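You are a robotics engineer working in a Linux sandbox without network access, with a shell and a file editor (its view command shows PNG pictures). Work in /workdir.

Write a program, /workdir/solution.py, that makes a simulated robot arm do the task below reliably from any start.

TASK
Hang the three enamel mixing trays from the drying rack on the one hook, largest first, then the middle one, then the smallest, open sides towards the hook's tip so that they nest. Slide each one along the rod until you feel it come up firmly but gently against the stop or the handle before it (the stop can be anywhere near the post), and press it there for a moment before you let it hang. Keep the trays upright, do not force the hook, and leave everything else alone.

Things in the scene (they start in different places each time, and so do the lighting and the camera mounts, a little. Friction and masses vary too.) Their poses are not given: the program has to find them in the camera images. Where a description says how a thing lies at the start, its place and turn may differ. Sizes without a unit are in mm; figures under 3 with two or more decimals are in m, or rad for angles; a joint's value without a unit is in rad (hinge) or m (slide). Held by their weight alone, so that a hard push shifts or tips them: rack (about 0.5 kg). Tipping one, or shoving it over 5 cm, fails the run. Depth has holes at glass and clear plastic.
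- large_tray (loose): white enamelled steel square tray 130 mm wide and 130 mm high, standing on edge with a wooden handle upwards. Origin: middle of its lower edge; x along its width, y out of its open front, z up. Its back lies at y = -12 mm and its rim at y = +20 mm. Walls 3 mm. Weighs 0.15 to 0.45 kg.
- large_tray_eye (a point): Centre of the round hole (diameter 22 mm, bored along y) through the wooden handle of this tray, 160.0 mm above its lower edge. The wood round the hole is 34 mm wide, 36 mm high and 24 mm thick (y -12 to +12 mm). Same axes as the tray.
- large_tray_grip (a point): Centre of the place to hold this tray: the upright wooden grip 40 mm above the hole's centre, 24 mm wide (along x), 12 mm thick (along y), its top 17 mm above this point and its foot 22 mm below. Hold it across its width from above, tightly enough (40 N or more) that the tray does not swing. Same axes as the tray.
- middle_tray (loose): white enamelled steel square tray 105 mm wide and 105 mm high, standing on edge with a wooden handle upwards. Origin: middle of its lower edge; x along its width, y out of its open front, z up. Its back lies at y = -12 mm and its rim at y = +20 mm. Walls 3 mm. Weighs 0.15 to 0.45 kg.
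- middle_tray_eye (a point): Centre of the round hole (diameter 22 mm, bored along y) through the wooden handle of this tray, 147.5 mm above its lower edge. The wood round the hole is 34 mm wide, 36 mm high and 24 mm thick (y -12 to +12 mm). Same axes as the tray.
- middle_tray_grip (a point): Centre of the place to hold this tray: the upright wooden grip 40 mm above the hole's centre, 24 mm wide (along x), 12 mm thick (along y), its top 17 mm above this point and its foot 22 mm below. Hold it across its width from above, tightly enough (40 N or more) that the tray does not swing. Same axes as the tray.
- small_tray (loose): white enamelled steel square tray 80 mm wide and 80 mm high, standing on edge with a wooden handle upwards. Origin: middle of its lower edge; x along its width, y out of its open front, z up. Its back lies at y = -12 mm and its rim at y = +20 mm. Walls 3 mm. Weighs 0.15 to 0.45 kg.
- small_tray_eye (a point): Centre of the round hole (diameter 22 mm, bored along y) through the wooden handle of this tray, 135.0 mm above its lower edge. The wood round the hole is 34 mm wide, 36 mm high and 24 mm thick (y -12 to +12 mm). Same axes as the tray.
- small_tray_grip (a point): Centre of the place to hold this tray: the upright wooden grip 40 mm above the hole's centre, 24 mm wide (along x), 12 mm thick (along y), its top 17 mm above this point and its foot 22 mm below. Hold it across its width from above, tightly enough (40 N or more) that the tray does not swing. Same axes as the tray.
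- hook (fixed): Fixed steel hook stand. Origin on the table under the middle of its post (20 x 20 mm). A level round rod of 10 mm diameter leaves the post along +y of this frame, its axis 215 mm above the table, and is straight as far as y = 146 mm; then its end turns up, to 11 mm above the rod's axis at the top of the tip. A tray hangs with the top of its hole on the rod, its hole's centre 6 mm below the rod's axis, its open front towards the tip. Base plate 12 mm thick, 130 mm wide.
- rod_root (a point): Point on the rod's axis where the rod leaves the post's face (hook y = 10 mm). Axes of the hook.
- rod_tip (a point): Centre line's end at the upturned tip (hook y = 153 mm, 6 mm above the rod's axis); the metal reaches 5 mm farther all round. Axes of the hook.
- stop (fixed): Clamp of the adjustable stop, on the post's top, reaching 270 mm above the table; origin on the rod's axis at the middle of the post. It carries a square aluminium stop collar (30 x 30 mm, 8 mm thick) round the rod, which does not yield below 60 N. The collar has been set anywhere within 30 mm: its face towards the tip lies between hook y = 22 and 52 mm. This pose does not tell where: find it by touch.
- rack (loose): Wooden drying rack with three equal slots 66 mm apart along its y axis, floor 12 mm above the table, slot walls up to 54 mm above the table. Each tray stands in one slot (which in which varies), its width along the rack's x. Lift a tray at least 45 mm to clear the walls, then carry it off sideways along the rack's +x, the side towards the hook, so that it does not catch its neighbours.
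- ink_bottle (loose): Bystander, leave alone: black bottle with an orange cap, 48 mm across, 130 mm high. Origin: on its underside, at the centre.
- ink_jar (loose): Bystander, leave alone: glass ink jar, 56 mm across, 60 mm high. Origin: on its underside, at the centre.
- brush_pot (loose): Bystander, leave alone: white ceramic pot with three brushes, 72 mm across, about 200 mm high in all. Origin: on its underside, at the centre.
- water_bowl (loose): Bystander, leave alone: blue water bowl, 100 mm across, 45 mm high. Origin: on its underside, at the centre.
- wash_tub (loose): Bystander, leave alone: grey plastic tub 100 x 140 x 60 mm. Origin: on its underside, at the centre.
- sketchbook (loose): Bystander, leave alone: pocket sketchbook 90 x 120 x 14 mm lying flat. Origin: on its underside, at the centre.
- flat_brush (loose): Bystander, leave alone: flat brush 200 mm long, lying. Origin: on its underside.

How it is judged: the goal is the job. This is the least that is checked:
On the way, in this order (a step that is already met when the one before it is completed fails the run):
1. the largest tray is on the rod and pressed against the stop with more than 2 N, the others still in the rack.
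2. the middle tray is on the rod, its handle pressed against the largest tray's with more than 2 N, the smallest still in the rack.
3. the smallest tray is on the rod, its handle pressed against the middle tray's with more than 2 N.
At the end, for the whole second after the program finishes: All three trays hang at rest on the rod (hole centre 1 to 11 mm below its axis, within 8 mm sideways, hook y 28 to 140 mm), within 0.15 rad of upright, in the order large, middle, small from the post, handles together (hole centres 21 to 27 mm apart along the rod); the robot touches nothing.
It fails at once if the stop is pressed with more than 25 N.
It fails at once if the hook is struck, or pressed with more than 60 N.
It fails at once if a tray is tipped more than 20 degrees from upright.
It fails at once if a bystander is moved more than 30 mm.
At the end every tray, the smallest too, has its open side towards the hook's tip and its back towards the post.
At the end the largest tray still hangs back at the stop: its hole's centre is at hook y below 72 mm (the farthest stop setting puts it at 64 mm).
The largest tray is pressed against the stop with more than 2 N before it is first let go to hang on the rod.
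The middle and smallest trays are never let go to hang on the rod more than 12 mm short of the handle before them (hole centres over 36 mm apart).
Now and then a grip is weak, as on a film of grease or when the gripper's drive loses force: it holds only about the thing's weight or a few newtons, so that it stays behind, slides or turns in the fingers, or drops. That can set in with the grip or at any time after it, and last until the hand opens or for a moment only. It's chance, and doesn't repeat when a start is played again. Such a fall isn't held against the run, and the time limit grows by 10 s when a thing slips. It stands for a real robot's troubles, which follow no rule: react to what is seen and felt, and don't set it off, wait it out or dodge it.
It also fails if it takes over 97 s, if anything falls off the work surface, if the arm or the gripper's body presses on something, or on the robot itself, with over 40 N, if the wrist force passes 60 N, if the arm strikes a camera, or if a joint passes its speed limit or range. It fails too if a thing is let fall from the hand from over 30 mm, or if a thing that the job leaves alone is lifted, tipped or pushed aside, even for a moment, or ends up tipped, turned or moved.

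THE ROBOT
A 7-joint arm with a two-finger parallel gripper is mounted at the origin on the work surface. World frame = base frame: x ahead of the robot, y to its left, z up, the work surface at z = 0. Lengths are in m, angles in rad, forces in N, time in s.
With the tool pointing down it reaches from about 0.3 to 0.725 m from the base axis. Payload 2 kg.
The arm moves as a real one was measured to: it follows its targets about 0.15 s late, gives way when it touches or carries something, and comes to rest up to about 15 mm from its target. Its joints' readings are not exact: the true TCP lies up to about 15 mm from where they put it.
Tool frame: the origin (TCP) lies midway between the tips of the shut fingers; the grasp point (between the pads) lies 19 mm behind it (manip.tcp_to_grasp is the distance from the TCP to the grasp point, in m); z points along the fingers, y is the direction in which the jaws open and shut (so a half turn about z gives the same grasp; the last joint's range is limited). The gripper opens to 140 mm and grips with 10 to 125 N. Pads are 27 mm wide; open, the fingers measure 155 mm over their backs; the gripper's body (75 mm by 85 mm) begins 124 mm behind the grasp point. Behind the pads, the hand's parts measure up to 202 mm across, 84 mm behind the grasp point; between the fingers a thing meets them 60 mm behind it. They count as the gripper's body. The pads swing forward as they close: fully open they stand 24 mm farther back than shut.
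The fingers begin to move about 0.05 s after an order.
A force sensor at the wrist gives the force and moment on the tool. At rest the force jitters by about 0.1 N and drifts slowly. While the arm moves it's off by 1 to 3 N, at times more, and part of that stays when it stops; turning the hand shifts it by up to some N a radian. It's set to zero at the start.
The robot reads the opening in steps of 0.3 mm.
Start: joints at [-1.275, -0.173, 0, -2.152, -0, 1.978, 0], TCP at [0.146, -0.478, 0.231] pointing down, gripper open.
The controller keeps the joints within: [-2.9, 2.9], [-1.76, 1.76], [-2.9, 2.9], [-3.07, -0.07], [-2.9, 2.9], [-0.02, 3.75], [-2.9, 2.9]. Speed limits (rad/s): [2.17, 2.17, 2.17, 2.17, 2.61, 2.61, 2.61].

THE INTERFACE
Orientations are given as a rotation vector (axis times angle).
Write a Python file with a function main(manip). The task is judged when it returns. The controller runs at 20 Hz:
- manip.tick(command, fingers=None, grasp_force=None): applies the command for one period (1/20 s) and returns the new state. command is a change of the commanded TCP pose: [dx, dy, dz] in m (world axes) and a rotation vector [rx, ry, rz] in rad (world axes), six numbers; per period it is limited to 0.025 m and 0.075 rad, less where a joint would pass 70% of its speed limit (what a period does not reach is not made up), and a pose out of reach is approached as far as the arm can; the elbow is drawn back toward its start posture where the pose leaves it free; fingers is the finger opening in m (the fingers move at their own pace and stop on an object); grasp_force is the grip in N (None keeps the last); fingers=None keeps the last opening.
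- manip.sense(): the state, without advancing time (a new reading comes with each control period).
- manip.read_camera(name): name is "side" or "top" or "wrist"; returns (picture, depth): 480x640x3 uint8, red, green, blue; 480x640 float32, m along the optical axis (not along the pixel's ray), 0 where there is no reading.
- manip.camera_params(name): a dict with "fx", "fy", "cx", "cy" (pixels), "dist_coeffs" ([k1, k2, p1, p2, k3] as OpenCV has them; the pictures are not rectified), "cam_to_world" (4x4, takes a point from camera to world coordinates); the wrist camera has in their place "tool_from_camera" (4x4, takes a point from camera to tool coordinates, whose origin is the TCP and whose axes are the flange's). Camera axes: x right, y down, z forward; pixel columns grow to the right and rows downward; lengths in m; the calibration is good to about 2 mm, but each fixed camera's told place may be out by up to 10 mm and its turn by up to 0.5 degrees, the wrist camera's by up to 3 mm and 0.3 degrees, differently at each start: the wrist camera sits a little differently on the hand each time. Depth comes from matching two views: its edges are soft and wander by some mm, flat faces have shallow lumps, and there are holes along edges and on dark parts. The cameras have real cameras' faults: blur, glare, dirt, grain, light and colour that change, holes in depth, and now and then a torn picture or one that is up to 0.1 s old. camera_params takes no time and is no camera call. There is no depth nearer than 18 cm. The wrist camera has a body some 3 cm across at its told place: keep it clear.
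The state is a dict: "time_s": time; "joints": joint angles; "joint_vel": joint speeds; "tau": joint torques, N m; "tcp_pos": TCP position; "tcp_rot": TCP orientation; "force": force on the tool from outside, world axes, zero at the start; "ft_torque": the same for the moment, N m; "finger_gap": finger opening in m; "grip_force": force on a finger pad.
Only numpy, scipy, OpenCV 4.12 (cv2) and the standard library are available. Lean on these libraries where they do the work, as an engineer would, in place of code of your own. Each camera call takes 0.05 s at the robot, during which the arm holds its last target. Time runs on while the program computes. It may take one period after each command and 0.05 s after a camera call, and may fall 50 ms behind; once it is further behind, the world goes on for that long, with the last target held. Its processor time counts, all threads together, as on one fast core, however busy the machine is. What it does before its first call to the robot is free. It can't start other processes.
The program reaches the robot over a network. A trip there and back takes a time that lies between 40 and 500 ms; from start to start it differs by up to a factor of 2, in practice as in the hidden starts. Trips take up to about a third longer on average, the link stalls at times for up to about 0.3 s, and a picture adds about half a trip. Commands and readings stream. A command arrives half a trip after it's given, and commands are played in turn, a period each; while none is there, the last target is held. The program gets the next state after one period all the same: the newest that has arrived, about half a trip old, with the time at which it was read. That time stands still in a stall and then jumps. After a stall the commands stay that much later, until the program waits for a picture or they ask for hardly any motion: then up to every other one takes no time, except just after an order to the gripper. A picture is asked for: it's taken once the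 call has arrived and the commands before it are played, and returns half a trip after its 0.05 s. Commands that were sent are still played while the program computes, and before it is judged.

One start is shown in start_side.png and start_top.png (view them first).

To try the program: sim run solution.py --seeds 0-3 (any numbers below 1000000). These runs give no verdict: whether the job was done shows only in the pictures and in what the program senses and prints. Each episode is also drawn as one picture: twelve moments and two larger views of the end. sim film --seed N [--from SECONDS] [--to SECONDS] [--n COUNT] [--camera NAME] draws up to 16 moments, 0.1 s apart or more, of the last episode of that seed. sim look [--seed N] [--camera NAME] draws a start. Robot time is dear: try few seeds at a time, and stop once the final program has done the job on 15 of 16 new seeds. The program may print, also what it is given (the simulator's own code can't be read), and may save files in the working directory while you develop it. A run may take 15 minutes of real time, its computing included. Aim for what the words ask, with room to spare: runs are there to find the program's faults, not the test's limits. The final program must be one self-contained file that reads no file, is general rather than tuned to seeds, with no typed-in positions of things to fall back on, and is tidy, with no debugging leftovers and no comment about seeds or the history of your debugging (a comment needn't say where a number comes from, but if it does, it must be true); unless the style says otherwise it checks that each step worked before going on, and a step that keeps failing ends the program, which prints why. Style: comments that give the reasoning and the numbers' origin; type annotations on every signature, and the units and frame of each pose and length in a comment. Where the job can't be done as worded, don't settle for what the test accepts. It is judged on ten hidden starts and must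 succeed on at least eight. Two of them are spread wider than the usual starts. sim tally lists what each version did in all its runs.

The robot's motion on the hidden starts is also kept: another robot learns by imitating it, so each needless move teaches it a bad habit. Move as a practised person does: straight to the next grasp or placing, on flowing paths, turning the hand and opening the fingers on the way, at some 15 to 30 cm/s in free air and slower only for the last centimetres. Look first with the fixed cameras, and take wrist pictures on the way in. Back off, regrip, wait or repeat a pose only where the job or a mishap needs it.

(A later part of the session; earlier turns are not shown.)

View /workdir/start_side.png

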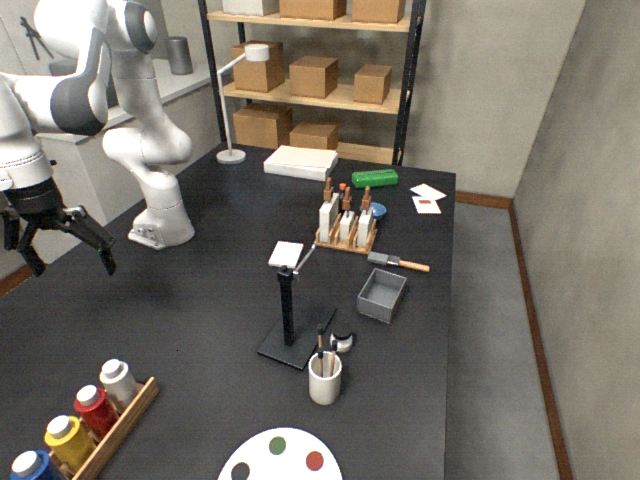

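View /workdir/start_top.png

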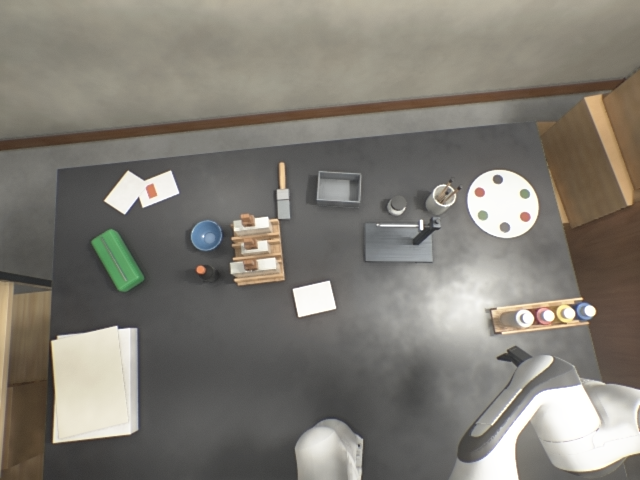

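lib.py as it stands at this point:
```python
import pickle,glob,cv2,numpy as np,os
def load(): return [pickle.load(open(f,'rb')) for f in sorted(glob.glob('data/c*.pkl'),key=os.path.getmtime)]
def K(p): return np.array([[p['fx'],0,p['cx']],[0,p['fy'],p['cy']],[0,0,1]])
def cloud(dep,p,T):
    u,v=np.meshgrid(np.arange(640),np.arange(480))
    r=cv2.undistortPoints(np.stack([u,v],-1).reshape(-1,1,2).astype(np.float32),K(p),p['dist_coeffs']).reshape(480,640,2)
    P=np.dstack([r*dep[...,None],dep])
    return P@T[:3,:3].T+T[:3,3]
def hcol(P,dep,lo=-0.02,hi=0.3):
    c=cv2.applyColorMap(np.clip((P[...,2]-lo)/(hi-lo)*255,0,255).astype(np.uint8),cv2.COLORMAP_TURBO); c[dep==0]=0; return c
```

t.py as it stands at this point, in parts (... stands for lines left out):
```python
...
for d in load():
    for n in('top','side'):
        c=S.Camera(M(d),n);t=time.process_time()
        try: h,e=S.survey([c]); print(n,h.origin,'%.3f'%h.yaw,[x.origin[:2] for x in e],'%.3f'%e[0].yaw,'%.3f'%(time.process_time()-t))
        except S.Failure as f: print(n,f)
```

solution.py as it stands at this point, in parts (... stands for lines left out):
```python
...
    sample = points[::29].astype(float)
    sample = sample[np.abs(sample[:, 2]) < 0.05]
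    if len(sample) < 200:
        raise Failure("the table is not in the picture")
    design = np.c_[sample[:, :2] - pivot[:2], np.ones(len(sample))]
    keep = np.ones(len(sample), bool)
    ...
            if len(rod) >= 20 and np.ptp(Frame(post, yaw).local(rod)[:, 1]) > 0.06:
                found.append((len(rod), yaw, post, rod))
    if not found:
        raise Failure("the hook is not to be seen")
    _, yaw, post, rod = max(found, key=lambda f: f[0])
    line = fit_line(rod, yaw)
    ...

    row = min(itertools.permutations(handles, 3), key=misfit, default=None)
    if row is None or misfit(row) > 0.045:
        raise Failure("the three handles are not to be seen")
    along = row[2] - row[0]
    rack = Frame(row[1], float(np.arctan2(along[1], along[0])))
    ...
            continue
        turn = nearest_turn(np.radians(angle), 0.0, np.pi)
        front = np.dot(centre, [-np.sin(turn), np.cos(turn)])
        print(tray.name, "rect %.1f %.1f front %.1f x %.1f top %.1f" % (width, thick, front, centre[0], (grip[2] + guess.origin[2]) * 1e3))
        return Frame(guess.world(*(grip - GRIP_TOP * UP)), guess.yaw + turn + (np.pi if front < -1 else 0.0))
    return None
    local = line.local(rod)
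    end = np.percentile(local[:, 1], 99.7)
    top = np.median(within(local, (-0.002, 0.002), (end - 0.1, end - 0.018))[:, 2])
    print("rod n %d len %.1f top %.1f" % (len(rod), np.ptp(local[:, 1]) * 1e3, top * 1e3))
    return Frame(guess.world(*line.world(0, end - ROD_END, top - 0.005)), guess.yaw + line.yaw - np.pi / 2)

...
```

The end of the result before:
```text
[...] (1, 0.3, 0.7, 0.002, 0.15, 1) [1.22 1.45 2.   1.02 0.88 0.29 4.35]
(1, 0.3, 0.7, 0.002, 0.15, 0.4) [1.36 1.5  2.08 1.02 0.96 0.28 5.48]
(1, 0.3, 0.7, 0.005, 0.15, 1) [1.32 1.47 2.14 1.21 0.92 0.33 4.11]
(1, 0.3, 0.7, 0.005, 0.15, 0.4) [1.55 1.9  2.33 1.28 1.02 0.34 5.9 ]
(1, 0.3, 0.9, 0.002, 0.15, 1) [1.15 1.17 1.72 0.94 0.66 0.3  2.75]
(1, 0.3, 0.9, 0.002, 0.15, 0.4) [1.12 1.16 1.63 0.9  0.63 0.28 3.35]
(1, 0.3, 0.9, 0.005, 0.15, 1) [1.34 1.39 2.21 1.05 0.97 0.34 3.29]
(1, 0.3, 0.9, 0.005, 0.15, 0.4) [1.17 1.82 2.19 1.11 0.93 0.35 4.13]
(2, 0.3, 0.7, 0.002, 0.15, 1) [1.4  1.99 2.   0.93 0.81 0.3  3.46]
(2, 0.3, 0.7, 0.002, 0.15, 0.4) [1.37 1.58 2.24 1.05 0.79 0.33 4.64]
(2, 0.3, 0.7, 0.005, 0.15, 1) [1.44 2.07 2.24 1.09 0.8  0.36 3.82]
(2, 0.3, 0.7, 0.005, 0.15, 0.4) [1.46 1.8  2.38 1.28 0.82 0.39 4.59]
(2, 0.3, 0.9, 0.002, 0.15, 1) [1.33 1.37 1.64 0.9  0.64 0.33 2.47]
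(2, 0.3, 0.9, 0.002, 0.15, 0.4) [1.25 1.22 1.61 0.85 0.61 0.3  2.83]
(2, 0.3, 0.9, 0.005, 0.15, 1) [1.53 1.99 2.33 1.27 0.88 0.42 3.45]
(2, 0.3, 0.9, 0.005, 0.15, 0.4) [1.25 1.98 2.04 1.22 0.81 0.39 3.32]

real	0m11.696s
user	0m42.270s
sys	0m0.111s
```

```bash
cd /workdir; cat > solution.py <<'E'
"""Hang three nesting trays from the drying rack on the hook, largest first.

The top camera gives the layout to a centimetre or two. The wrist camera gives the last
millimetres: once above each tray, once in front of the rod (rod and held tray are then in the
same picture, so the errors of the camera's mount and of the joints cancel), and once after
letting go. The stop is found by touch.

Units are m, rad, s and N. "World" is the base frame with z measured from the table as the
cameras see it. A hand pose is [x, y, z, yaw, pitch]: the TCP in the world, the heading of the
tool's x axis, and a lean about the jaws' axis (0 is straight down). A tray is held with the
tool's x along its y. That puts the wrist camera behind the tray, where it sees the rod coming.
"""
from __future__ import annotations

import itertools
from collections import deque
from dataclasses import dataclass
from typing import Any, Callable, Optional, Sequence

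import cv2
import numpy as np
from scipy import ndimage
from scipy.optimize import least_squares
from scipy.spatial.transform import Rotation

DT = 0.05  # s, control period
UP = np.array([0.0, 0.0, 1.0])
Span = tuple[float, float]  # m, lowest and highest value of a coordinate
Leg = tuple[np.ndarray, float, float]  # TCP (m, world), hand yaw (rad), speed (m/s) to get there

# Sizes from the task's description, m.
RACK_FLOOR = 0.012  # above the table
SLOT_PITCH = 0.066
GRIP_TOP = 0.057  # top of the wooden grip above the hole's centre
BACK, RIM = -0.012, 0.020  # tray y of the body's two faces
HANDLE = 0.024  # thickness of the wood round the hole, so the pitch of nested trays
ROD_Z = 0.215  # rod's axis above the table
ROD_RADIUS = 0.005
ROD_END = 0.158  # hook y of the last metal of the tip
HANG_Z = -0.006  # hole's centre above the rod's axis when a tray hangs
STOP_RANGE = (0.034, 0.064)  # hook y of the first hole's centre at the two extreme settings

# The TCP from the hole's centre when gripping (m, tray frame). The fingertips stay 6 mm above the
# wood round the hole, and the 27 mm pads sit 2 mm forward to keep off the clamp and the last grip.
GRASP = (0.0, 0.002, 0.024)
GRIP_FORCE = 70.0  # N, well over the 40 N that keeps a tray from swinging
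OPEN = 0.055  # m, 15 mm of room on either side of the 24 mm grip
EMPTY = 0.015  # m, an opening below this cannot have the grip in it
FAST = 0.28  # m/s in free air
TURN_RATE = 1.15  # rad/s, leaves the last joint room for the base's swing on top of it
PRESS = 8.0  # N, clear of 2 N plus the sensor's 3 N error, and a third of the stop's 25 N limit
TRIES = 4  # per step, before the program gives up


class Failure(Exception):
    """A step cannot be done; the message says why."""


class Slip(Exception):
    """The tray has left the fingers, or no longer follows them."""


@dataclass(frozen=True)
class Tray:
    name: str
    size: float  # m, width and height of the body
    eye: float  # m, hole's centre above the lower edge


TRAYS = (Tray("large", 0.130, 0.160), Tray("middle", 0.105, 0.1475), Tray("small", 0.080, 0.135))


@dataclass(frozen=True)
class Frame:
    """An upright frame. A tray's lies in its hole's centre, the hook's on the rod's axis in the post."""

    origin: np.ndarray  # m, world
    yaw: float  # rad, heading of the frame's y axis in the world

    @property
    def axes(self) -> np.ndarray:
        """The frame's x, y and z axes in the world, as columns."""
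        c, s = np.cos(self.yaw), np.sin(self.yaw)
        return np.array([[s, c, 0.0], [-c, s, 0.0], [0.0, 0.0, 1.0]])

    def world(self, x: float, y: float, z: float) -> np.ndarray:
        """A point of this frame (m) in the world (m)."""
        return self.origin + self.axes @ [x, y, z]

    def local(self, points: np.ndarray) -> np.ndarray:
        """World points (m) in this frame (m)."""
        return (points - self.origin) @ self.axes


@dataclass(frozen=True)
class Hold:
    """How a tray sits in the hand."""

    hole: np.ndarray  # m, tool frame: the hole's centre
    pitch: float = 0.0  # rad, the hand's lean at which the tray is upright


def nearest_turn(angle: float, reference: float, period: float = 2 * np.pi) -> float:
    """The angle (rad), moved by whole periods to lie nearest the reference."""
    return angle - period * round((angle - reference) / period)


def hand_rotation(yaw: float, pitch: float) -> Rotation:
    """Tool to world, for a hand pose's two angles (rad)."""
    return Rotation.from_euler("xyz", [np.pi, pitch, yaw])


# ------------------------------------------------------------------------------------ point clouds
# Only depth is used: it does not change with the lighting, and every part has a height of its own.

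class Camera:
    """A depth camera. Making one works out each pixel's ray through the lens's distortion."""

    def __init__(self, manip: Any, name: str) -> None:
        self.manip, self.name = manip, name
        p = manip.camera_params(name)
        mount = np.asarray(p["tool_from_camera" if name == "wrist" else "cam_to_world"], np.float32)
        matrix = np.array([[p["fx"], 0, p["cx"]], [0, p["fy"], p["cy"]], [0, 0, 1]])
        pixels = np.mgrid[:480, :640][::-1].reshape(2, -1).T.astype(np.float32)
        flat = cv2.undistortPoints(pixels[:, None], matrix, np.asarray(p["dist_coeffs"]))[:, 0]
        self.rays = np.c_[flat, np.ones(len(flat), np.float32)] @ mount[:3, :3].T
        self.place = mount[:3, 3]

    def points(self) -> np.ndarray:
        """A new picture as points (m): tool frame for the wrist camera, base frame for the others."""
        depth = self.manip.read_camera(self.name)[1].ravel()
        seen = depth > 0
        return self.rays[seen] * depth[seen, None] + self.place


def level(sample: np.ndarray, pivot: np.ndarray) -> tuple[Rotation, float]:
    """The turn about the pivot that levels the table in a cloud, and its z there (m, base frame)."""
    sample = sample[np.abs(sample[:, 2]) < 0.05].astype(float)
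    if len(sample) < 200:
        raise Failure("the table is not in the picture")
    design = np.c_[sample[:, :2] - pivot[:2], np.ones(len(sample))]
    keep = np.ones(len(sample), bool)
    # The narrowing bands (m) shed the flat things on the table, such as the 12 mm base plate.
    for band in (0.012, 0.007, 0.005, 0.004, 0.004):
        plane = np.linalg.lstsq(design[keep], sample[keep, 2], rcond=None)[0]
        keep = np.abs(design @ plane - sample[:, 2]) < band
    return Rotation.from_rotvec([-plane[1], plane[0], 0.0]), float(plane[2])


def within(points: np.ndarray, x: Optional[Span] = None, y: Optional[Span] = None,
           z: Optional[Span] = None) -> np.ndarray:
    """The points inside a box (m, the points' own frame)."""
    for axis, span in enumerate((x, y, z)):
        if span is not None:
            points = points[(points[:, axis] > span[0]) & (points[:, axis] < span[1])]
    return points


def clusters(points: np.ndarray, cell: float, least: int) -> list[np.ndarray]:
    """Groups of `least` points or more that touch on a grid of `cell` (m), seen from above."""
    if len(points) < least:
        return []
    index = tuple(((points[:, :2] - points[:, :2].min(axis=0)) / cell).astype(int).T)
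    grid = np.zeros((index[0].max() + 1, index[1].max() + 1), bool)
    grid[index] = True
    labels = ndimage.label(grid, np.ones((3, 3)))[0][index]
    return [points[labels == k] for k in np.flatnonzero(np.bincount(labels) >= least)]


def middle(points: np.ndarray) -> np.ndarray:
    """Midway between the points' edges (m), which unlike the mean is not moved by holes."""
    return np.percentile(points, [2, 98], axis=0).mean(axis=0)


def fit_line(points: np.ndarray, towards: float) -> Frame:
    """A frame at z = 0 whose y axis runs along the points (m), heading roughly `towards` (rad)."""
    millimetres = points[:, :2].astype(np.float32) * 1000
    dx, dy, x, y = cv2.fitLine(millimetres, cv2.DIST_HUBER, 4.0, 0.01, 0.001).ravel()
    return Frame(np.array([x, y, 0.0]) / 1000, nearest_turn(float(np.arctan2(dy, dx)), towards, np.pi))


# ------------------------------------------------------------------- the layout, from fixed cameras

def survey_hook(points: np.ndarray) -> Frame:
    """The hook in a cloud (m, world): a 270 mm high clamp with a spoke of points at rod height."""
    rod_high = within(points, z=(ROD_Z - 0.012, ROD_Z + 0.020))
    found = []
    for clamp in clusters(within(points, z=(0.242, 0.40)), 0.008, 12):
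        if np.percentile(clamp[:, 2], 90) > 0.285:  # goes on upwards: the robot
            continue
        post = np.r_[middle(clamp)[:2], 0.0]
        around = rod_high[np.linalg.norm(rod_high[:, :2] - post[:2], axis=1) < ROD_END + 0.01]
        for yaw in np.arange(-np.pi, np.pi, 0.04):
            x, y, _ = Frame(post, yaw).local(around).T
            spoke = (np.abs(x) < 0.01) & (y > 0.055)  # beyond the collar's farthest setting
            if spoke.sum() >= 20 and np.ptp(y[spoke]) > 0.06:
                found.append((around[spoke], post, yaw))
    if not found:
        raise Failure("the hook is not to be seen")
    rod, post, yaw = max(found, key=lambda f: len(f[0]))
    line = fit_line(rod, yaw)
    return Frame(line.world(0, line.local(post)[1], ROD_Z), line.yaw)


def survey_stop(points: np.ndarray, hook: Frame) -> Span:
    """Hook y (m) between which the first tray's hole should meet the stop, from a world cloud (m).

    This only says where to slow down and when to suspect a slip; the contact itself is felt.
    """
    local = within(hook.local(points), (-0.02, 0.02), (0.012, 0.058), (-0.002, 0.022))
    wings = local[np.abs(local[:, 0]) > 0.008]  # the parts of the 30 mm collar beside the rod
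    if len(wings) < 6:
        return STOP_RANGE
    hole = np.median(wings[:, 1]) + 0.004 + HANDLE / 2
    low, high = np.clip([hole - 0.005, hole + 0.005], *STOP_RANGE)
    return float(low), float(high)


def survey_trays(points: np.ndarray, hook: Frame) -> list[Frame]:
    """The trays, largest first, in a cloud (m, world): three handles in a row, ranked by height."""
    # The grips' tops are 204 to 229 mm up; the bodies and the ink bottle end below 165 mm.
    handles = [np.r_[middle(c)[:2], np.percentile(c[:, 2], 90)]
               for c in clusters(within(points, z=(0.165, 0.30)), 0.006, 15)
               if np.ptp(c[:, :2], axis=0).max() < 0.07 and 0.19 < np.percentile(c[:, 2], 90) < 0.24]

    def misfit(row: Sequence[np.ndarray]) -> float:
        a, b, c = (handle[:2] for handle in row)
        return float(abs(np.linalg.norm(a - c) - 2 * SLOT_PITCH) + np.linalg.norm((a + c) / 2 - b))

    row = min(itertools.permutations(handles, 3), key=misfit, default=None)
    if row is None or misfit(row) > 0.045:
        raise Failure("the three handles are not to be seen")
    dx, dy, _ = row[2] - row[0]
    yaw = float(np.arctan2(dy, dx))
    if Frame(row[1], yaw).local(hook.origin)[0] < 0:  # the rack's +x is the side towards the hook
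        yaw = nearest_turn(yaw + np.pi, 0.0)
    ranked = sorted(row, key=lambda handle: -handle[2])
    return [Frame(np.r_[handle[:2], RACK_FLOOR + tray.eye], yaw) for handle, tray in zip(ranked, TRAYS)]


def survey(cameras: Sequence[Camera]) -> tuple[Frame, Span, list[Frame]]:
    """Hook, stop and trays from the first of these pictures that shows them all."""
    reason = ""
    for camera in cameras:
        try:
            points = camera.points()
            radius = np.hypot(points[:, 0], points[:, 1])
            points = points[(radius > 0.25) & (radius < 0.85)]  # the arm's reach, and a margin
            pivot = np.r_[np.median(points[::50, :2], axis=0), 0.0]
            tilt, floor = level(points[::23], pivot)
            points = tilt.apply(points[points[:, 2] > 0.1] - pivot - floor * UP) + pivot
            hook = survey_hook(points)
            return hook, survey_stop(points, hook), survey_trays(points, hook)
        except Failure as failure:
            reason = str(failure)
    raise Failure(f"with the fixed cameras {reason}")


# ------------------------------------------------------------------ close up, from the wrist camera

def find_standing(points: np.ndarray, tray: Tray, guess: Frame) -> Optional[Frame]:
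    """This tray standing upright within 0.17 m of the guess, in a cloud (m, world)."""
    near = within(guess.local(points), (-0.17, 0.17), (-0.17, 0.17))
    wall_z = tray.size - tray.eye - GRIP_TOP  # the body's top wall from the grip's top: tells the size
    for handle in clusters(within(near, z=(0.0, GRIP_TOP + 0.03)), 0.004, 100):
        top = np.percentile(handle[:, 2], 97)
        face = within(handle, z=(top - 0.004, top + 0.004))
        grip = np.r_[middle(face)[:2], np.median(face[:, 2])]
        wall = within(near - grip, (-0.075, 0.075), (-0.075, 0.075), (wall_z - 0.0025, wall_z + 0.0025))
        # The handle may hide the wall's middle; the neighbours come no nearer to the grip than 46 mm.
        parts = [c for c in clusters(wall, 0.003, 30) if np.hypot(c[:, 0], c[:, 1]).min() < 0.035]
        if not parts:
            continue
        centre, (width, thick), angle = cv2.minAreaRect(np.vstack(parts)[:, :2].astype(np.float32) * 1000)
        if width < thick:
            width, thick, angle = thick, width, angle + 90
        turn = nearest_turn(np.radians(angle), 0.0, np.pi)
        # The body's middle lies 4 mm to the open side of the grip, which tells front from back.
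        front = np.dot(centre, [-np.sin(turn), np.cos(turn)]) / 1000
        print(tray.name, "rect %.1f %.1f front %.1f" % (width, thick, front * 1e3))  # DBG
        if abs(width / 1000 - tray.size) < 0.012 and abs(thick / 1000 - (RIM - BACK)) < 0.005 and abs(front) > 0.0015:
            return Frame(guess.world(*(grip - GRIP_TOP * UP)), guess.yaw + turn + (0.0 if front > 0 else np.pi))
    return None


def find_rod(points: np.ndarray, guess: Frame, up_to: float) -> Optional[Frame]:
    """The hook from its rod in a cloud (m, world); points past hook y = up_to (m) are the held tray's."""
    near = within(guess.local(points), (-0.05, 0.05), (0.02, up_to), (-0.005, 0.016))
    rods = [c for c in clusters(near, 0.004, 200) if np.ptp(c[:, 1]) > 0.025]
    if not rods:
        return None
    rod = max(rods, key=lambda c: c[:, 1].max())
    # Use the bare rod only: it ends where something wider (collar, handle) sits on it.
    end = np.percentile(rod[:, 1], 99.7)
    length = 0.02
    while length < 0.11:
        ring = within(rod, y=(end - length - 0.008, end - length))
        if len(ring) < 10 or np.ptp(ring[:, 0]) > 0.018:
            break
        length += 0.005
    rod = within(rod, y=(end - length, end + 0.005))
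    line = fit_line(rod, np.pi / 2)
    local = line.local(rod)
    end = np.percentile(local[:, 1], 99.7)
    ridge = within(local, (-0.002, 0.002), (end - length, end - 0.016))[:, 2]
    tip = within(local, y=(end - 0.010, end))[:, 2]
    # The end must be the true tip, which stands 6 mm proud, and not the edge of a hole in the depth.
    if len(ridge) < 20 or np.percentile(tip, 80) - np.median(ridge) < 0.003:
        return None
    print("rod n %d len %.1f top %.1f" % (len(rod), length * 1e3, np.median(ridge) * 1e3))  # DBG
    axis = line.world(0, end, np.median(ridge) - ROD_RADIUS)
    # A short piece gives the tip but not the heading; by the third tray that is known anyway.
    yaw = guess.yaw + (line.yaw - np.pi / 2 if length > 0.06 else 0.0)
    return Frame(Frame(guess.world(*axis), yaw).world(0, -ROD_END, 0), yaw)


def find_held(points: np.ndarray, tray: Tray) -> Optional[Hold]:
    """How the tray sits in the hand, from its top wall and its back in a cloud (m, tool frame).

    The flat pads leave it free only to slide in their plane and to turn about the jaws' axis.
    """
    half = tray.size / 2
    body = within(points, (-0.05, 0.05), (-half - 0.01, half + 0.01), (0.04, 0.10 + tray.size))
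    body = body[np.abs(body[:, 1]) > 0.024]  # beside the handle and the rod
    if len(body) < 300:
        return None
    sample = body[::len(body) // 400 + 1][:, [0, 2]].astype(float)

    def section(pose: np.ndarray, xz: np.ndarray) -> np.ndarray:
        """Tool x and z (m) as tray y and depth below the hole (m); pose is the hole's x, z and the pitch."""
        c, s = np.cos(pose[2]), np.sin(pose[2])
        return (xz - pose[:2]) @ np.array([[c, s], [-s, c]])

    def distance(pose: np.ndarray) -> np.ndarray:
        """Signed distance (m) of the sample from the body's outline."""
        beyond = np.abs(section(pose, sample) - [(BACK + RIM) / 2, tray.eye - half]) - [(RIM - BACK) / 2, half]
        return np.linalg.norm(np.maximum(beyond, 0), axis=1) + np.minimum(beyond.max(axis=1), 0)

    top = np.percentile(sample[:, 1], 10)
    back = np.percentile(sample[sample[:, 1] < top + 0.01, 0], 5)
    fit = least_squares(distance, [back - BACK, top - tray.eye + tray.size, 0.0], loss="cauchy",
                        f_scale=0.001, x_scale=[0.001, 0.001, 0.01], max_nfev=25)
    wall = body[np.abs(section(fit.x, body[:, [0, 2]])[:, 1] - tray.eye + tray.size) < 0.003]
    if np.mean(np.abs(fit.fun) < 0.002) < 0.6 or len(wall) < 100:
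        return None
    # The jaws centre the tray, so any sideways offset is the camera's, and the rod is seen with it too.
    left, right = np.percentile(wall[:, 1], [0.5, 99.5])
    side = (left + right) / 2 if abs(right - left - tray.size) < 0.005 else 0.0
    print("held", (fit.x * 1e3).round(1), "side %.1f w %.1f in %.2f" % (side * 1e3, (right - left) * 1e3, np.mean(np.abs(fit.fun) < 0.002)))  # DBG
    return Hold(np.array([fit.x[0], side, fit.x[1]]), float(fit.x[2]))


def find_hanging(points: np.ndarray, hook: Frame) -> list[Frame]:
    """The trays on the rod, from the post outwards, by their grips' tops in a cloud (m, world)."""
    top = HANG_Z + GRIP_TOP
    tops = within(hook.local(points), (-0.024, 0.024), (0.023, ROD_END + 0.01), (top - 0.004, top + 0.008))
    grips = [c for c in clusters(tops, 0.002, 80) if np.ptp(c[:, 0]) > 0.015 and 0.007 < np.ptp(c[:, 1]) < 0.02]
    places = sorted((middle(c)[:2] for c in grips), key=lambda place: place[1])
    return [Frame(hook.world(x, y, HANG_Z), hook.yaw) for x, y in places]


# ------------------------------------------------------------------------------------------ the arm

# Link lengths (m) and twists (rad), modified Denavit-Hartenberg: the Franka Panda's, which reproduce
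# this arm's TCP readings from its joint readings.
LINKS = ((0.0, 0.333, 0.0), (0.0, 0.0, -np.pi / 2), (0.0, 0.316, np.pi / 2), (0.0825, 0.0, np.pi / 2),
         (-0.0825, 0.384, -np.pi / 2), (0.0, 0.0, np.pi / 2), (0.088, 0.0, np.pi / 2))
FLANGE, TCP = 0.107, 0.351  # m along the last joint's axis
# A spring-and-friction model fitted to logged free moves: joint friction (N m), joint springs
# (N m/rad), springs at the flange (N/m, N m/rad), and the elbow's pull to its start (per period).
FRICTION = np.array([1.35, 1.63, 0.67, 1.12, 1.04, 1.10, 0.51])
JOINT_SPRINGS = np.diag([52.0, 39.0, 66.0, 33.0, 46.0, 33.0, 13.0])
FLANGE_SPRINGS = np.diag([890.0] * 3 + [18.7] * 3)
ELBOW_PULL = 0.04 * np.array([0, 0, 1, 0, 1, 0, 0])


def jacobians(joints: np.ndarray) -> tuple[np.ndarray, np.ndarray]:
    """The 6 x 7 Jacobians (m and rad per rad, base frame) of the TCP and of the flange."""
    pose, poses = np.eye(4), []
    for (a, d, twist), angle in zip(LINKS, joints):
        c, s, ct, st = np.cos(angle), np.sin(angle), np.cos(twist), np.sin(twist)
        pose = pose @ [[c, -s, 0, a], [s * ct, c * ct, -st, -d * st], [s * st, c * st, ct, d * ct], [0, 0, 0, 1]]
        poses.append(pose)
    axes, origins = np.array(poses)[:, :3, 2], np.array(poses)[:, :3, 3]
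    tcp, flange = (np.vstack([np.cross(axes, origins[6] + length * axes[6] - origins).T, axes.T])
                   for length in (TCP, FLANGE))
    return tcp, flange


class Arm:
    """Follows hand poses to a millimetre or two, and takes wrist pictures in the world frame."""

    def __init__(self, manip: Any) -> None:
        self.manip = manip
        self.camera = Camera(manip, "wrist")
        self.state = manip.sense()
        self.start_joints = self.state["joints"]
        self.tilt = Rotation.identity()  # true orientation from the read one, known from the table
        self.floor = 0.0  # m, the table's z in the readings
        self.target = np.r_[self.position, self.yaw, 0.0]  # hand pose
        self.recent = deque([self.target] * 9, maxlen=9)  # hand poses, oldest first
        self.commanded = (self.position, self.rotation)  # as the controller has it, base frame
        self.error = np.zeros(6)  # m and rad, world: how far the hand is off its path
        self.trim = np.zeros(6)  # m and rad, world: the error's integral
        self.feedback = np.zeros(6)  # m and rad, world: the trim plus the proportional part
        self.slack = np.zeros(7)  # -1 to 1, which way each joint leans against its friction
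        self.speed = 0.0  # m/s of a point about 0.25 m from the TCP, so that turning counts too
        self.fresh = True  # false while the link stalls

    @property
    def position(self) -> np.ndarray:
        """The TCP (m, world)."""
        return self.state["tcp_pos"] - self.floor * UP

    @property
    def rotation(self) -> Rotation:
        """Tool to world."""
        return self.tilt * Rotation.from_rotvec(self.state["tcp_rot"])

    @property
    def yaw(self) -> float:
        """The heading (rad, world) of the tool's x axis."""
        x, y, _ = self.rotation.apply([1.0, 0.0, 0.0])
        return float(np.arctan2(y, x))

    def path_error(self) -> np.ndarray:
        """The way (m and rad, world) to the nearest pose asked for 0.2 to 0.45 s ago.

        That span covers the arm's lag and the link's, so that merely being late is no error.
        """
        due = np.array(self.recent)[:6]
        due = np.linspace(due[:-1], due[1:], 12).reshape(-1, 5)
        pose = due[np.argmin(np.linalg.norm(due[:, :3] - self.position, axis=1))]
        yaw = np.clip(nearest_turn(self.yaw, pose[3]), due[:, 3].min(), due[:, 3].max())
        return np.r_[pose[:3] - self.position, (hand_rotation(yaw, pose[4]) * self.rotation.inv()).as_rotvec()]

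    def friction_lead(self, move: np.ndarray) -> np.ndarray:
        """The lead (m and rad, world) that the target needs for the joints to make this move.

        A joint stands still until its spring overcomes its friction, up to 7 mm at the TCP. Only 80%
        of that is made up, since too much would make the joints chatter.
        """
        joints = self.state["joints"]
        tcp, flange = jacobians(joints)
        inverse = np.linalg.pinv(tcp)
        turns = inverse @ move + (np.eye(7) - inverse @ tcp) @ (ELBOW_PULL * (self.start_joints - joints))
        self.slack = np.clip(self.slack + turns / 0.002, -1.0, 1.0)  # reverses over 4 mrad of travel
        springs = JOINT_SPRINGS + flange.T @ FLANGE_SPRINGS @ flange
        return 0.8 * tcp @ np.linalg.solve(springs, FRICTION * self.slack)

    def step(self, target: np.ndarray, fingers: Optional[float] = None, touching: bool = False) -> None:
        """One period towards a hand pose, with a new opening (m) if one is given.

        While touching, the feedback is held, so that it does not wind up against the contact.
        """
        self.error = self.path_error()
        nudge = np.zeros(6)
        if self.fresh and not touching:
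            # Low gains for the 0.25 s lag, and lower at speed, where the error is mostly cut corners.
            travel = target - self.recent[0]
            pace = (np.linalg.norm(travel[:3]) + 0.15 * abs(travel[3])) / (len(self.recent) * DT)
            error = self.error / (1.0 + (pace / 0.15) ** 2)
            nudge = 1.5 * DT * error
            self.trim += nudge
            self.feedback = self.trim + 0.3 * error
        rotation = hand_rotation(*target[3:])
        turn = (rotation * hand_rotation(*self.target[3:]).inv()).as_rotvec()
        lead = self.feedback + self.friction_lead(np.r_[target[:3] - self.target[:3], turn] + nudge)
        position = target[:3] + lead[:3] + self.floor * UP
        rotation = Rotation.from_rotvec(lead[3:]) * self.tilt.inv() * rotation
        # Stay inside the controller's limits for one period, so that the record of its target stays true.
        shift, spin = position - self.commanded[0], (rotation * self.commanded[1].inv()).as_rotvec()
        shift /= max(1.0, np.linalg.norm(shift) / 0.022)
        spin /= max(1.0, np.linalg.norm(spin) / 0.07)
        self.commanded = (self.commanded[0] + shift, Rotation.from_rotvec(spin) * self.commanded[1])
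        self.target = target
        self.recent.append(target)

        time, position, rotation = self.state["time_s"], self.position, self.rotation
        self.state = self.manip.tick(np.r_[shift, spin], fingers, GRIP_FORCE)
        elapsed = self.state["time_s"] - time
        self.fresh = elapsed > DT / 4
        if self.fresh:
            swing = 0.25 * (self.rotation * rotation.inv()).magnitude()
            self.speed = float(np.hypot(np.linalg.norm(self.position - position), swing) / elapsed)

    def glide(self, legs: Sequence[Leg], fingers: Optional[float] = None,
              check: Optional[Callable[[], None]] = None, blend: int = 9) -> None:
        """One flowing move along the legs, ending upright; `check` is called every period.

        Averaging the path over `blend` periods rounds its corners and eases its start and end.
        """
        poses, times = [self.target], [0.0]
        for position, yaw, speed in legs:
            poses.append(np.r_[position, yaw, 0.0])
            change = poses[-1] - poses[-2]
            times.append(times[-1] + max(np.linalg.norm(change[:3]) / speed, np.abs(change[3:]).max() / TURN_RATE, 1e-3))
        clock = np.arange(1 - blend // 2, np.ceil(times[-1] / DT) + blend // 2 + 1) * DT
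        path = np.array([np.interp(clock, times, column) for column in np.array(poses).T]).T
        window = np.hanning(blend + 2)[1:-1]
        for target in ndimage.convolve1d(path, window / window.sum(), axis=0, mode="nearest"):
            self.step(target, fingers)
            fingers = None
            if check:
                check()

    def hold_until(self, done: Callable[[], bool], seconds: float, fingers: Optional[float] = None,
                   touching: bool = False) -> bool:
        """Keep the target until `done`, or for this long at most; says whether it was done."""
        for _ in range(round(seconds / DT)):
            if fingers is None and done():
                break
            self.step(self.target, fingers, touching)
            fingers = None
        return done()

    def look(self, touching: bool = False) -> np.ndarray:
        """A wrist picture as points above the table (m, world).

        The joint readings are off by some 30 mrad of tilt and 10 mm of height, differently across
        the table, so each picture's view of the table sets both afresh.
        """
        # A picture may be 0.1 s old, which is 2 mm at this speed, and the arm is still slowing.
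        self.hold_until(lambda: self.fresh and self.speed < 0.02, 1.0, touching=touching)
        points = self.camera.points()
        self.state = self.manip.sense()
        tcp, read = self.state["tcp_pos"], Rotation.from_rotvec(self.state["tcp_rot"])
        self.tilt, floor = level(read.apply(points[::61]) + tcp, tcp)
        self.target = self.target + np.r_[(self.floor - floor) * UP, 0.0, 0.0]
        self.floor = floor
        self.recent.extend([self.target] * len(self.recent))
        points = points @ self.rotation.as_matrix().T.astype(np.float32) + self.position.astype(np.float32)
        return points[points[:, 2] > 0.03]

    def in_tool(self, points: np.ndarray) -> np.ndarray:
        """World points (m) in the tool frame (m)."""
        return self.rotation.inv().apply(points - self.position)

    def check_grip(self) -> None:
        """Raises Slip if the fingers have shut on nothing."""
        if self.state["finger_gap"] < EMPTY:
            raise Slip("it left the fingers")


# ------------------------------------------------------------------------------------------ the job

class Job:
    """The steps of the job, and what has been learnt about the scene so far."""

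    def __init__(self, manip: Any) -> None:
        top, side = Camera(manip, "top"), Camera(manip, "side")
        self.arm = Arm(manip)
        # `contact` is the span of hook y (m) in which the next tray's hole should come to a stop.
        self.hook, self.contact, self.slots = survey([top, top, side, top, side])
        print("stop", self.contact)  # DBG
        self.rod_seen = False  # whether `hook` comes from the wrist camera yet
        self.hung = 0  # trays in place
        self.hold = Hold(np.zeros(3))
        self.no_force = np.zeros(3)  # N, world: the sensor's reading with the tray hanging free

    @property
    def tray(self) -> Tray:
        """The tray whose turn it is."""
        return TRAYS[self.hung]

    def hole(self) -> np.ndarray:
        """The centre of the held tray's hole (m, hook frame)."""
        return self.hook.local(self.arm.position + self.arm.rotation.apply(self.hold.hole))

    def pose_for(self, hole: np.ndarray) -> np.ndarray:
        """The hand pose that holds the tray square to the rod with its hole here (m, hook frame)."""
        angles = (self.hook.yaw, self.hold.pitch)
        return np.r_[self.hook.world(*hole) - hand_rotation(*angles).apply(self.hold.hole), angles]

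    def force(self) -> np.ndarray:
        """The force on the held tray (N, hook frame); +y is resistance to sliding on."""
        return (self.arm.state["force"] - self.no_force) @ self.hook.axes

    def leave_start(self) -> list[Leg]:
        """The first leg to the rack: up, 60 mm clear of the hook's clamp, and wide of the robot's base."""
        start, slot = self.arm.target, self.slots[0]
        over = start[:2] + 0.35 * (slot.origin[:2] - start[:2])
        over *= max(1.0, 0.4 / np.linalg.norm(over))
        return [(np.r_[over, 0.33], start[3] + 0.35 * (slot.yaw - start[3]), FAST)]

    def leave_rod(self) -> list[Leg]:
        """The first leg off a hanging tray: forwards and up, to 30 mm above the grips' tops."""
        x, y, _ = self.hook.local(self.arm.target[:3])
        return [(self.hook.world(x, y + 0.045, HANG_Z + GRIP_TOP + 0.03), self.hook.yaw, 0.2)]

    def locate(self, guess: Frame, via: list[Leg]) -> Frame:
        """Fly in over the standing tray and find it from just above."""
        for attempt in range(TRIES):
            # A little in front of the tray the fingers hide none of it; more so on a second look.
            view = guess.world(0, 0.02 + 0.012 * attempt, GRIP_TOP + 0.045 + 0.012 * attempt)
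            self.arm.glide(via + [(view, guess.yaw, FAST)], OPEN)
            via = []
            eye = find_standing(self.arm.look(), self.tray, guess)
            if eye is not None:
                bearing = float(np.arctan2(eye.origin[1], eye.origin[0]))
                eye = Frame(eye.origin, nearest_turn(eye.yaw, bearing))
                if abs(eye.yaw - bearing) > 2.85:  # the last joint's range is 2.9 rad
                    raise Failure(f"the {self.tray.name} tray faces a way that the hand cannot turn to")
                if abs(eye.yaw - guess.yaw) < 0.5:
                    return eye
                guess = eye  # turned a long way: turn the hand up here and look again
        raise Failure(f"the {self.tray.name} tray is not to be found standing upright")

    def grasp(self, eye: Frame) -> None:
        """Come down round the grip and shut the fingers on it."""
        arm, place = self.arm, eye.world(*GRASP)
        arm.glide([(place + 0.035 * UP, eye.yaw, 0.16), (place, eye.yaw, 0.10)], blend=7)
        arm.hold_until(lambda: np.linalg.norm(arm.position - place) < 0.0025, 1.5)
        if np.linalg.norm(arm.position - place) > 0.007:
            raise Slip("the hand did not get round the grip")
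        # The jaws centre the tray, so only its y and z in the hand are open.
        self.hold = Hold(arm.in_tool(eye.origin) * [1, 0, 1])
        arm.hold_until(lambda: arm.state["grip_force"] > 40, 1.0, fingers=0.0, touching=True)
        print("grasp %.2f" % arm.state["time_s"], arm.state["finger_gap"], arm.state["grip_force"], (self.hold.hole * 1e3).round(1))  # DBG
        arm.check_grip()
        if arm.state["grip_force"] < 40:
            raise Slip("the grip is weak")

    def carry(self, eye: Frame) -> None:
        """Lift the tray, take it out sideways and turn it on the way to the rod's tip."""
        arm, slot = self.arm, self.slots[self.hung]
        # 75 mm over the rack's floor: the rounded corner then begins above the slots' walls.
        lifted = np.r_[arm.target[:2], slot.origin[2] + GRASP[2] + 0.075]
        legs = [(lifted, eye.yaw, 0.16)]
        # No turning until the tray is past the widest neighbour left in the rack.
        clear = (self.tray.size + max((tray.size for tray in TRAYS[self.hung + 1:]), default=0.0)) / 2
        out = clear - slot.local(eye.origin)[0]
        if out > 0:
            legs.append((lifted + out * slot.axes[:, 0], eye.yaw, FAST))
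        arm.glide(legs + [self.before_tip(FAST)], check=arm.check_grip)

    def before_tip(self, speed: float) -> Leg:
        """The leg that ends with the tray's back 25 mm from the tip, or 40 mm if that is only roughly known."""
        gap, height = (0.025, 0.008) if self.rod_seen else (0.040, 0.016)
        return self.pose_for(np.array([0.0, ROD_END - BACK + gap, height]))[:3], self.hook.yaw, speed

    def aim(self) -> None:
        """Measure the rod and the held tray in one picture."""
        arm = self.arm
        for _ in range(TRIES):
            points = arm.look()
            arm.check_grip()
            hook = find_rod(points, self.hook, self.hole()[1] + BACK - 0.008)
            hold = find_held(arm.in_tool(points), self.tray)
            if hook is not None and hold is not None:
                print("hook shift %.2f" % arm.state["time_s"], (self.hook.local(hook.world(0, ROD_END, 0)) * 1e3).round(1), round(hook.yaw - self.hook.yaw, 4))  # DBG
                self.hook, self.hold, self.rod_seen = hook, hold, True
                # The sensor's offset turns with the hand, so it is only now that it can be zeroed.
                self.no_force = arm.state["force"]
                return
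            # Holes in the depth depend on the viewpoint.
            arm.glide([(arm.target[:3] + self.hook.axes @ [0.0, 0.008, 0.004], self.hook.yaw, 0.1)], blend=5)
        raise Failure("the rod's tip is not to be seen" if hook is None else f"the {self.tray.name} tray is not to be seen in the hand")

    @staticmethod
    def track(y: float) -> np.ndarray:
        """Where the hole's centre should be at hook y (m, hook frame).

        It meets the tip centred on it, runs midway between tip and rod while both are in the 24 mm
        long hole, and then sinks almost onto the rod, where the bodies nest with room all round.
        """
        return np.array([0.0, y, np.interp(y, [0.124, 0.140, 0.158, 0.170], [-0.004, 0.003, 0.003, 0.005])])

    def slide(self) -> bool:
        """Thread the tray on and slide it until it has been pressed home for half a second.

        Returns False if it comes up against something too early.
        """
        arm, (nearest, farthest) = self.arm, self.contact
        y = self.hole()[1]
        lined_up = y < ROD_END  # already on the rod after a new grip
        gate = ROD_END - BACK + 0.006  # hook y that is not passed until the hole is in line
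        start, offset = arm.target - self.pose_for(self.track(y)), np.zeros(3)
        easing = max(6, int(np.linalg.norm(start[:3]) / 0.002))  # periods in which to get onto the track
        speed, pressed, suspect = 0.0, 0, nearest - 0.006
        for tick in range(round(15 / DT)):
            force, hole = self.force(), self.hole()
            if tick % 3 == 0: print("   %.2f" % arm.state["time_s"], "%.1f" % (y * 1e3), (hole * 1e3).round(1), force.round(1), (arm.error[3:] * 1e3).round(), round(arm.state["grip_force"]))  # DBG
            arm.check_grip()
            if force[1] > 5.0 and hole[1] > max(farthest, STOP_RANGE[1] if self.hung == 0 else 0.0) + 0.007:
                return False
            pressed = pressed + arm.fresh if force[1] > 0.7 * PRESS and arm.speed < 0.015 else 0
            if pressed >= 10:
                return True
            if hole[1] < suspect:
                self.check_following()
                suspect -= 0.006

            # 50 mm/s over the tip, 120 along the bare rod, and 25 from 8 mm before the contact: the arm's
            # spring of about 0.5 N/mm then adds only some 4 N while the news of a touch is on its way.
            limit = min(np.interp(y, [0.130, 0.150, gate, gate + 0.015], [0.12, 0.05, 0.05, 0.10]),
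                        np.interp(y - farthest, [0.008, 0.030], [0.025, 0.12]))
            limit *= np.clip((PRESS - force[1]) / 4.0, 0.0, 1.0)
            # The hole has 6 mm of play; half is left for the errors of the picture.
            lined_up = lined_up or (tick >= easing / 2 and np.linalg.norm(hole - self.track(hole[1])) < 0.003 and y < gate + 0.012)
            if not lined_up:
                limit = min(limit, max(y - gate, 0.0) * 5.0)
            speed = min(limit, speed + 0.02) if arm.fresh else 0.0
            y -= speed * DT
            # Give way to the rod, sideways and up or down, at 2 mm/s for each N above the sensor's noise.
            offset += 0.002 * DT * (force - np.clip(force, -2.0, 2.0)) * [1, 0, 1] * arm.fresh
            offset = np.clip(offset, -0.005, 0.005)
            blend = 0.5 + 0.5 * np.cos(np.pi * min(1.0, (tick + 1) / easing))
            arm.step(self.pose_for(self.track(y) + offset) + blend * start, touching=force[1] > 2.5)
        raise Slip("no firm contact was felt")

    def check_following(self) -> None:
        """The hand is past where the tray should have stopped: raise Slip unless the tray came along."""
        if self.hung == 0 and self.hole()[1] > STOP_RANGE[0] - 0.008:  # the stop may just be farther back
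            hold = find_held(self.arm.in_tool(self.arm.look(touching=True)), self.tray)
            if hold is None or (abs(hold.hole[0] - self.hold.hole[0]) < 0.003 and abs(hold.pitch - self.hold.pitch) < 0.04):
                return
        raise Slip("it stays behind as the hand moves on")

    def back_off(self) -> None:
        """Draw the tray back off the rod the way it came."""
        start = self.hole()[1]
        legs = [(self.pose_for(self.track(y))[:3], self.hook.yaw, 0.05) for y in (0.124, 0.140, 0.158, 0.175) if y > start]
        self.arm.glide(legs + [self.before_tip(0.08)], check=self.arm.check_grip, blend=5)

    def let_go(self) -> None:
        """Ease off the push and set the tray on the rod, so that nothing springs as the fingers open."""
        arm, (x, y, _) = self.arm, self.hole()
        start, end = arm.target, self.pose_for(np.array([x, y - 0.003, HANG_Z - 0.001]))
        for share in np.linspace(0.0, 1.0, 9)[1:]:
            arm.step(start + share * (end - start), touching=True)
        arm.hold_until(lambda: arm.state["finger_gap"] > OPEN - 0.008, 1.5, fingers=OPEN, touching=True)
        print("release %.2f" % arm.state["time_s"], (self.hole() * 1e3).round(1), self.force().round(1))  # DBG

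    def hangs_home(self, pressed_at: float) -> bool:
        """Whether a picture shows the tray hanging where it was pressed (m, hook y), handles together."""
        for _ in range(2):
            ys = [self.hook.local(eye.origin)[1] for eye in find_hanging(self.arm.look(touching=True), self.hook)]
            print("hanging", np.round(np.array(ys) * 1e3, 1), "pressed at %.1f" % (pressed_at * 1e3))  # DBG
            if len(ys) == self.hung + 1 and ys[-1] < pressed_at + 0.005 and np.all(np.diff(ys) < HANDLE + 0.0025):
                self.contact = (ys[-1] + HANDLE, ys[-1] + HANDLE)
                return True
        return False

    def find_again(self) -> tuple[Frame, bool]:
        """After a mishap open the hand and find the tray; also says whether it hangs on the rod."""
        arm = self.arm
        lost = Frame(np.r_[arm.position[:2], RACK_FLOOR + self.tray.eye], nearest_turn(arm.yaw, arm.target[3]))
        x, y, _ = self.hook.local(lost.origin)
        # Stop where the hand is, rather than where it was last sent.
        arm.glide([(arm.position, lost.yaw, FAST)], OPEN, blend=5) if False else None
        arm.hold_until(lambda: arm.state["finger_gap"] > OPEN - 0.008, 1.5, fingers=OPEN, touching=True)
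        if abs(x) < 0.03 and y < ROD_END + 0.015:
            arm.glide(self.leave_rod())
            for _ in range(2):
                hanging = find_hanging(arm.look(), self.hook)
                if len(hanging) == self.hung + 1:
                    return hanging[-1], True
        slot = self.slots[self.hung]
        in_slot = np.linalg.norm(lost.origin - slot.origin) < 0.08
        return self.locate(slot if in_slot else lost, []), False

    def hang_next(self, via: list[Leg]) -> None:
        """Take the next tray from the rack to its place, taking it up again if it slips."""
        eye, on_rod = self.locate(self.slots[self.hung], via), False
        if self.hung == 0:
            # Much of the fixed camera's error is common to the whole scene.
            shift = (eye.origin - self.slots[0].origin) * [1, 1, 0]
            self.hook = Frame(self.hook.origin + shift, self.hook.yaw)
            self.slots = [Frame(slot.origin + shift, slot.yaw) for slot in self.slots]
        self.slots[self.hung] = Frame(eye.origin, nearest_turn(eye.yaw, self.slots[self.hung].yaw, np.pi))
        for attempt in range(TRIES):
            if attempt:
                eye, on_rod = self.find_again()
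            try:
                self.grasp(eye)
                if not on_rod:
                    self.carry(eye)
                    self.aim()
                self.press_home()
                pressed_at = self.hole()[1]
                self.let_go()
                if self.hangs_home(pressed_at):
                    self.hung += 1
                    return
                print(f"The {self.tray.name} tray does not hang where it was pressed.")
            except Slip as slip:
                print(f"Trouble with the {self.tray.name} tray: {slip}.")
        raise Failure(f"the {self.tray.name} tray is not in place after {TRIES} grips")

    def press_home(self) -> None:
        """Slide the held tray home; if it catches on the way, draw back, aim again and retry."""
        for _ in range(TRIES):
            if self.slide():
                return
            print(f"The {self.tray.name} tray caught on its way along the rod.")
            self.back_off()
            self.aim()
        raise Failure(f"the {self.tray.name} tray keeps catching on the rod")

    def run(self) -> None:
        """The whole job."""
        via = self.leave_start()
        for _ in TRAYS:
            self.hang_next(via)
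            via = self.leave_rod()
        self.arm.glide(via)


def main(manip: Any) -> None:
    try:
        Job(manip).run()
        print("All three trays hang nested on the hook.")
    except Failure as failure:
        print(f"Stopped: {failure}.")
E
cat > t2.py <<'E'
from lib import *
import solution as S,time,sys
from scipy.spatial.transform import Rotation as Rot
d=pickle.load(open('data/r5080.pkl','rb'))
class M:
    def camera_params(s,n): return d['par'][n]
    def read_camera(s,n): return s.pic[1]
    def sense(s): return s.pic[2]
m=M();m.pic=d['pics'][0];hook,c,slots=S.survey([S.Camera(m,'top')]);print(c);a=S.Arm(m)
for i,p in enumerate(d['pics'][1:]):
    m.pic=p;P=a.look();tr=S.TRAYS[i//3];t=time.process_time()
    if i%3==0: print(S.find_standing(P,tr,slots[i//3]))
    if i%3==1: hook=S.find_rod(P,hook,hook.local(a.position)[1]-.022);print(hook,S.find_held(a.in_tool(P),tr))
    if i%3==2: print([hook.local(e.origin) for e in S.find_hanging(P,hook)])
    print('  t',time.process_time()-t)
E
python3 t2.py; sed -i 's/h,e=S.survey(\[c\]); print(n,/h,st,e=S.survey([c]); print(n,np.array(st),/' t.py; python3 t.py | cut -c1-60
```

```text
(0.038863548387082815, 0.04886354838708281)
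large rect 129.0 32.3 front 4.0
Frame(origin=array([0.45920314, 0.18638332, 0.17161052]), yaw=np.float64(-0.2633387064820791))
  t 0.01634466499999987
rod n 2067 len 100.0 top 4.8
held [ -2.2  25.7 -20.3] side 0.1 w 126.9 in 0.96
Frame(origin=array([ 0.43033938, -0.30830903,  0.21482674]), yaw=1.2798248092320303) Hold(hole=array([-2.16389653e-03,  6.58073012e-05,  2.57002855e-02]), pitch=-0.02028871685512168)
  t 0.03311694300000001
[array([-0.00201032,  0.04696772, -0.006     ])]
  t 0.001596901000000095
middle rect 104.5 32.0 front 4.6
Frame(origin=array([0.3972243 , 0.19588757, 0.15916703]), yaw=np.float64(-0.25971134791933664))
  t 0.013321166000000106
rod n 1949 len 90.0 top 5.1
held [-1.8 25.5 -7. ] side -0.8 w 103.3 in 0.94
Frame(origin=array([ 0.43035068, -0.30376593,  0.21487748]), yaw=1.2754722833633423) Hold(hole=array([-0.00180285, -0.00081105,  0.02552119]), pitch=-0.006995014742598084)
  t 0.04502090599999997
[array([-0.00152401,  0.0423721 , -0.006     ]), array([-0.00197449,  0.06719253, -0.006     ])]
  t 0.014174295999999975
small rect 77.4 32.0 front 4.7
Frame(origin=array([0.52552143, 0.16840847, 0.14651596]), yaw=np.float64(-0.2590343723702388))
  t 0.002932820999999919
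rod n 1416 len 65.0 top 4.9
held [ 1.4 24.4 -8.1] side 0.3 w 77.6 in 0.92
Frame(origin=array([ 0.43221546, -0.30176096,  0.21480058]), yaw=1.2820239822056632) Hold(hole=array([0.00141083, 0.00026052, 0.02444766]), pitch=-0.008128699669743613)
  t 0.031774862000000015
[array([-0.00170641,  0.04215297, -0.006     ]), array([-0.00274975,  0.0659635 , -0.006     ]), array([-0.00277125,  0.09172049, -0.006     ])]
  t 0.00234327099999998
top [0.041 0.051] [ 0.431 -0.293  0.215] 1.278 [array([0.456
side [0.04 0.05] [ 0.422 -0.297  0.215] 1.294 [array([0.442,
top [0.042 0.052] [ 0.561 -0.353  0.215] 1.442 [array([0.546
side with the fixed cameras the three handles are not to be 
top [0.034 0.044] [ 0.57  -0.157  0.215] 1.722 [array([0.602
side [0.034 0.064] [ 0.57  -0.164  0.215] 1.717 [array([0.59
top [0.046 0.056] [ 0.601 -0.274  0.215] 1.282 [array([0.631
side [0.043 0.053] [ 0.602 -0.268  0.215] 1.258 [array([0.63
top [0.057 0.064] [ 0.58  -0.303  0.215] 1.469 [array([0.555
side [0.053 0.063] [ 0.58  -0.299  0.215] 1.471 [array([0.55
top [0.053 0.063] [ 0.617 -0.266  0.215] 1.766 [array([0.67 
side [0.034 0.064] [ 0.625 -0.26   0.215] 1.783 [array([0.67
top [0.052 0.062] [ 0.448 -0.379  0.215] 1.771 [array([0.523
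side [0.044 0.054] [ 0.453 -0.38   0.215] 1.836 [array([0.51
top [0.034 0.064] [ 0.558 -0.193  0.215] 1.392 [array([0.589
side [0.034 0.064] [ 0.552 -0.185  0.215] 1.389 [array([0.58
```

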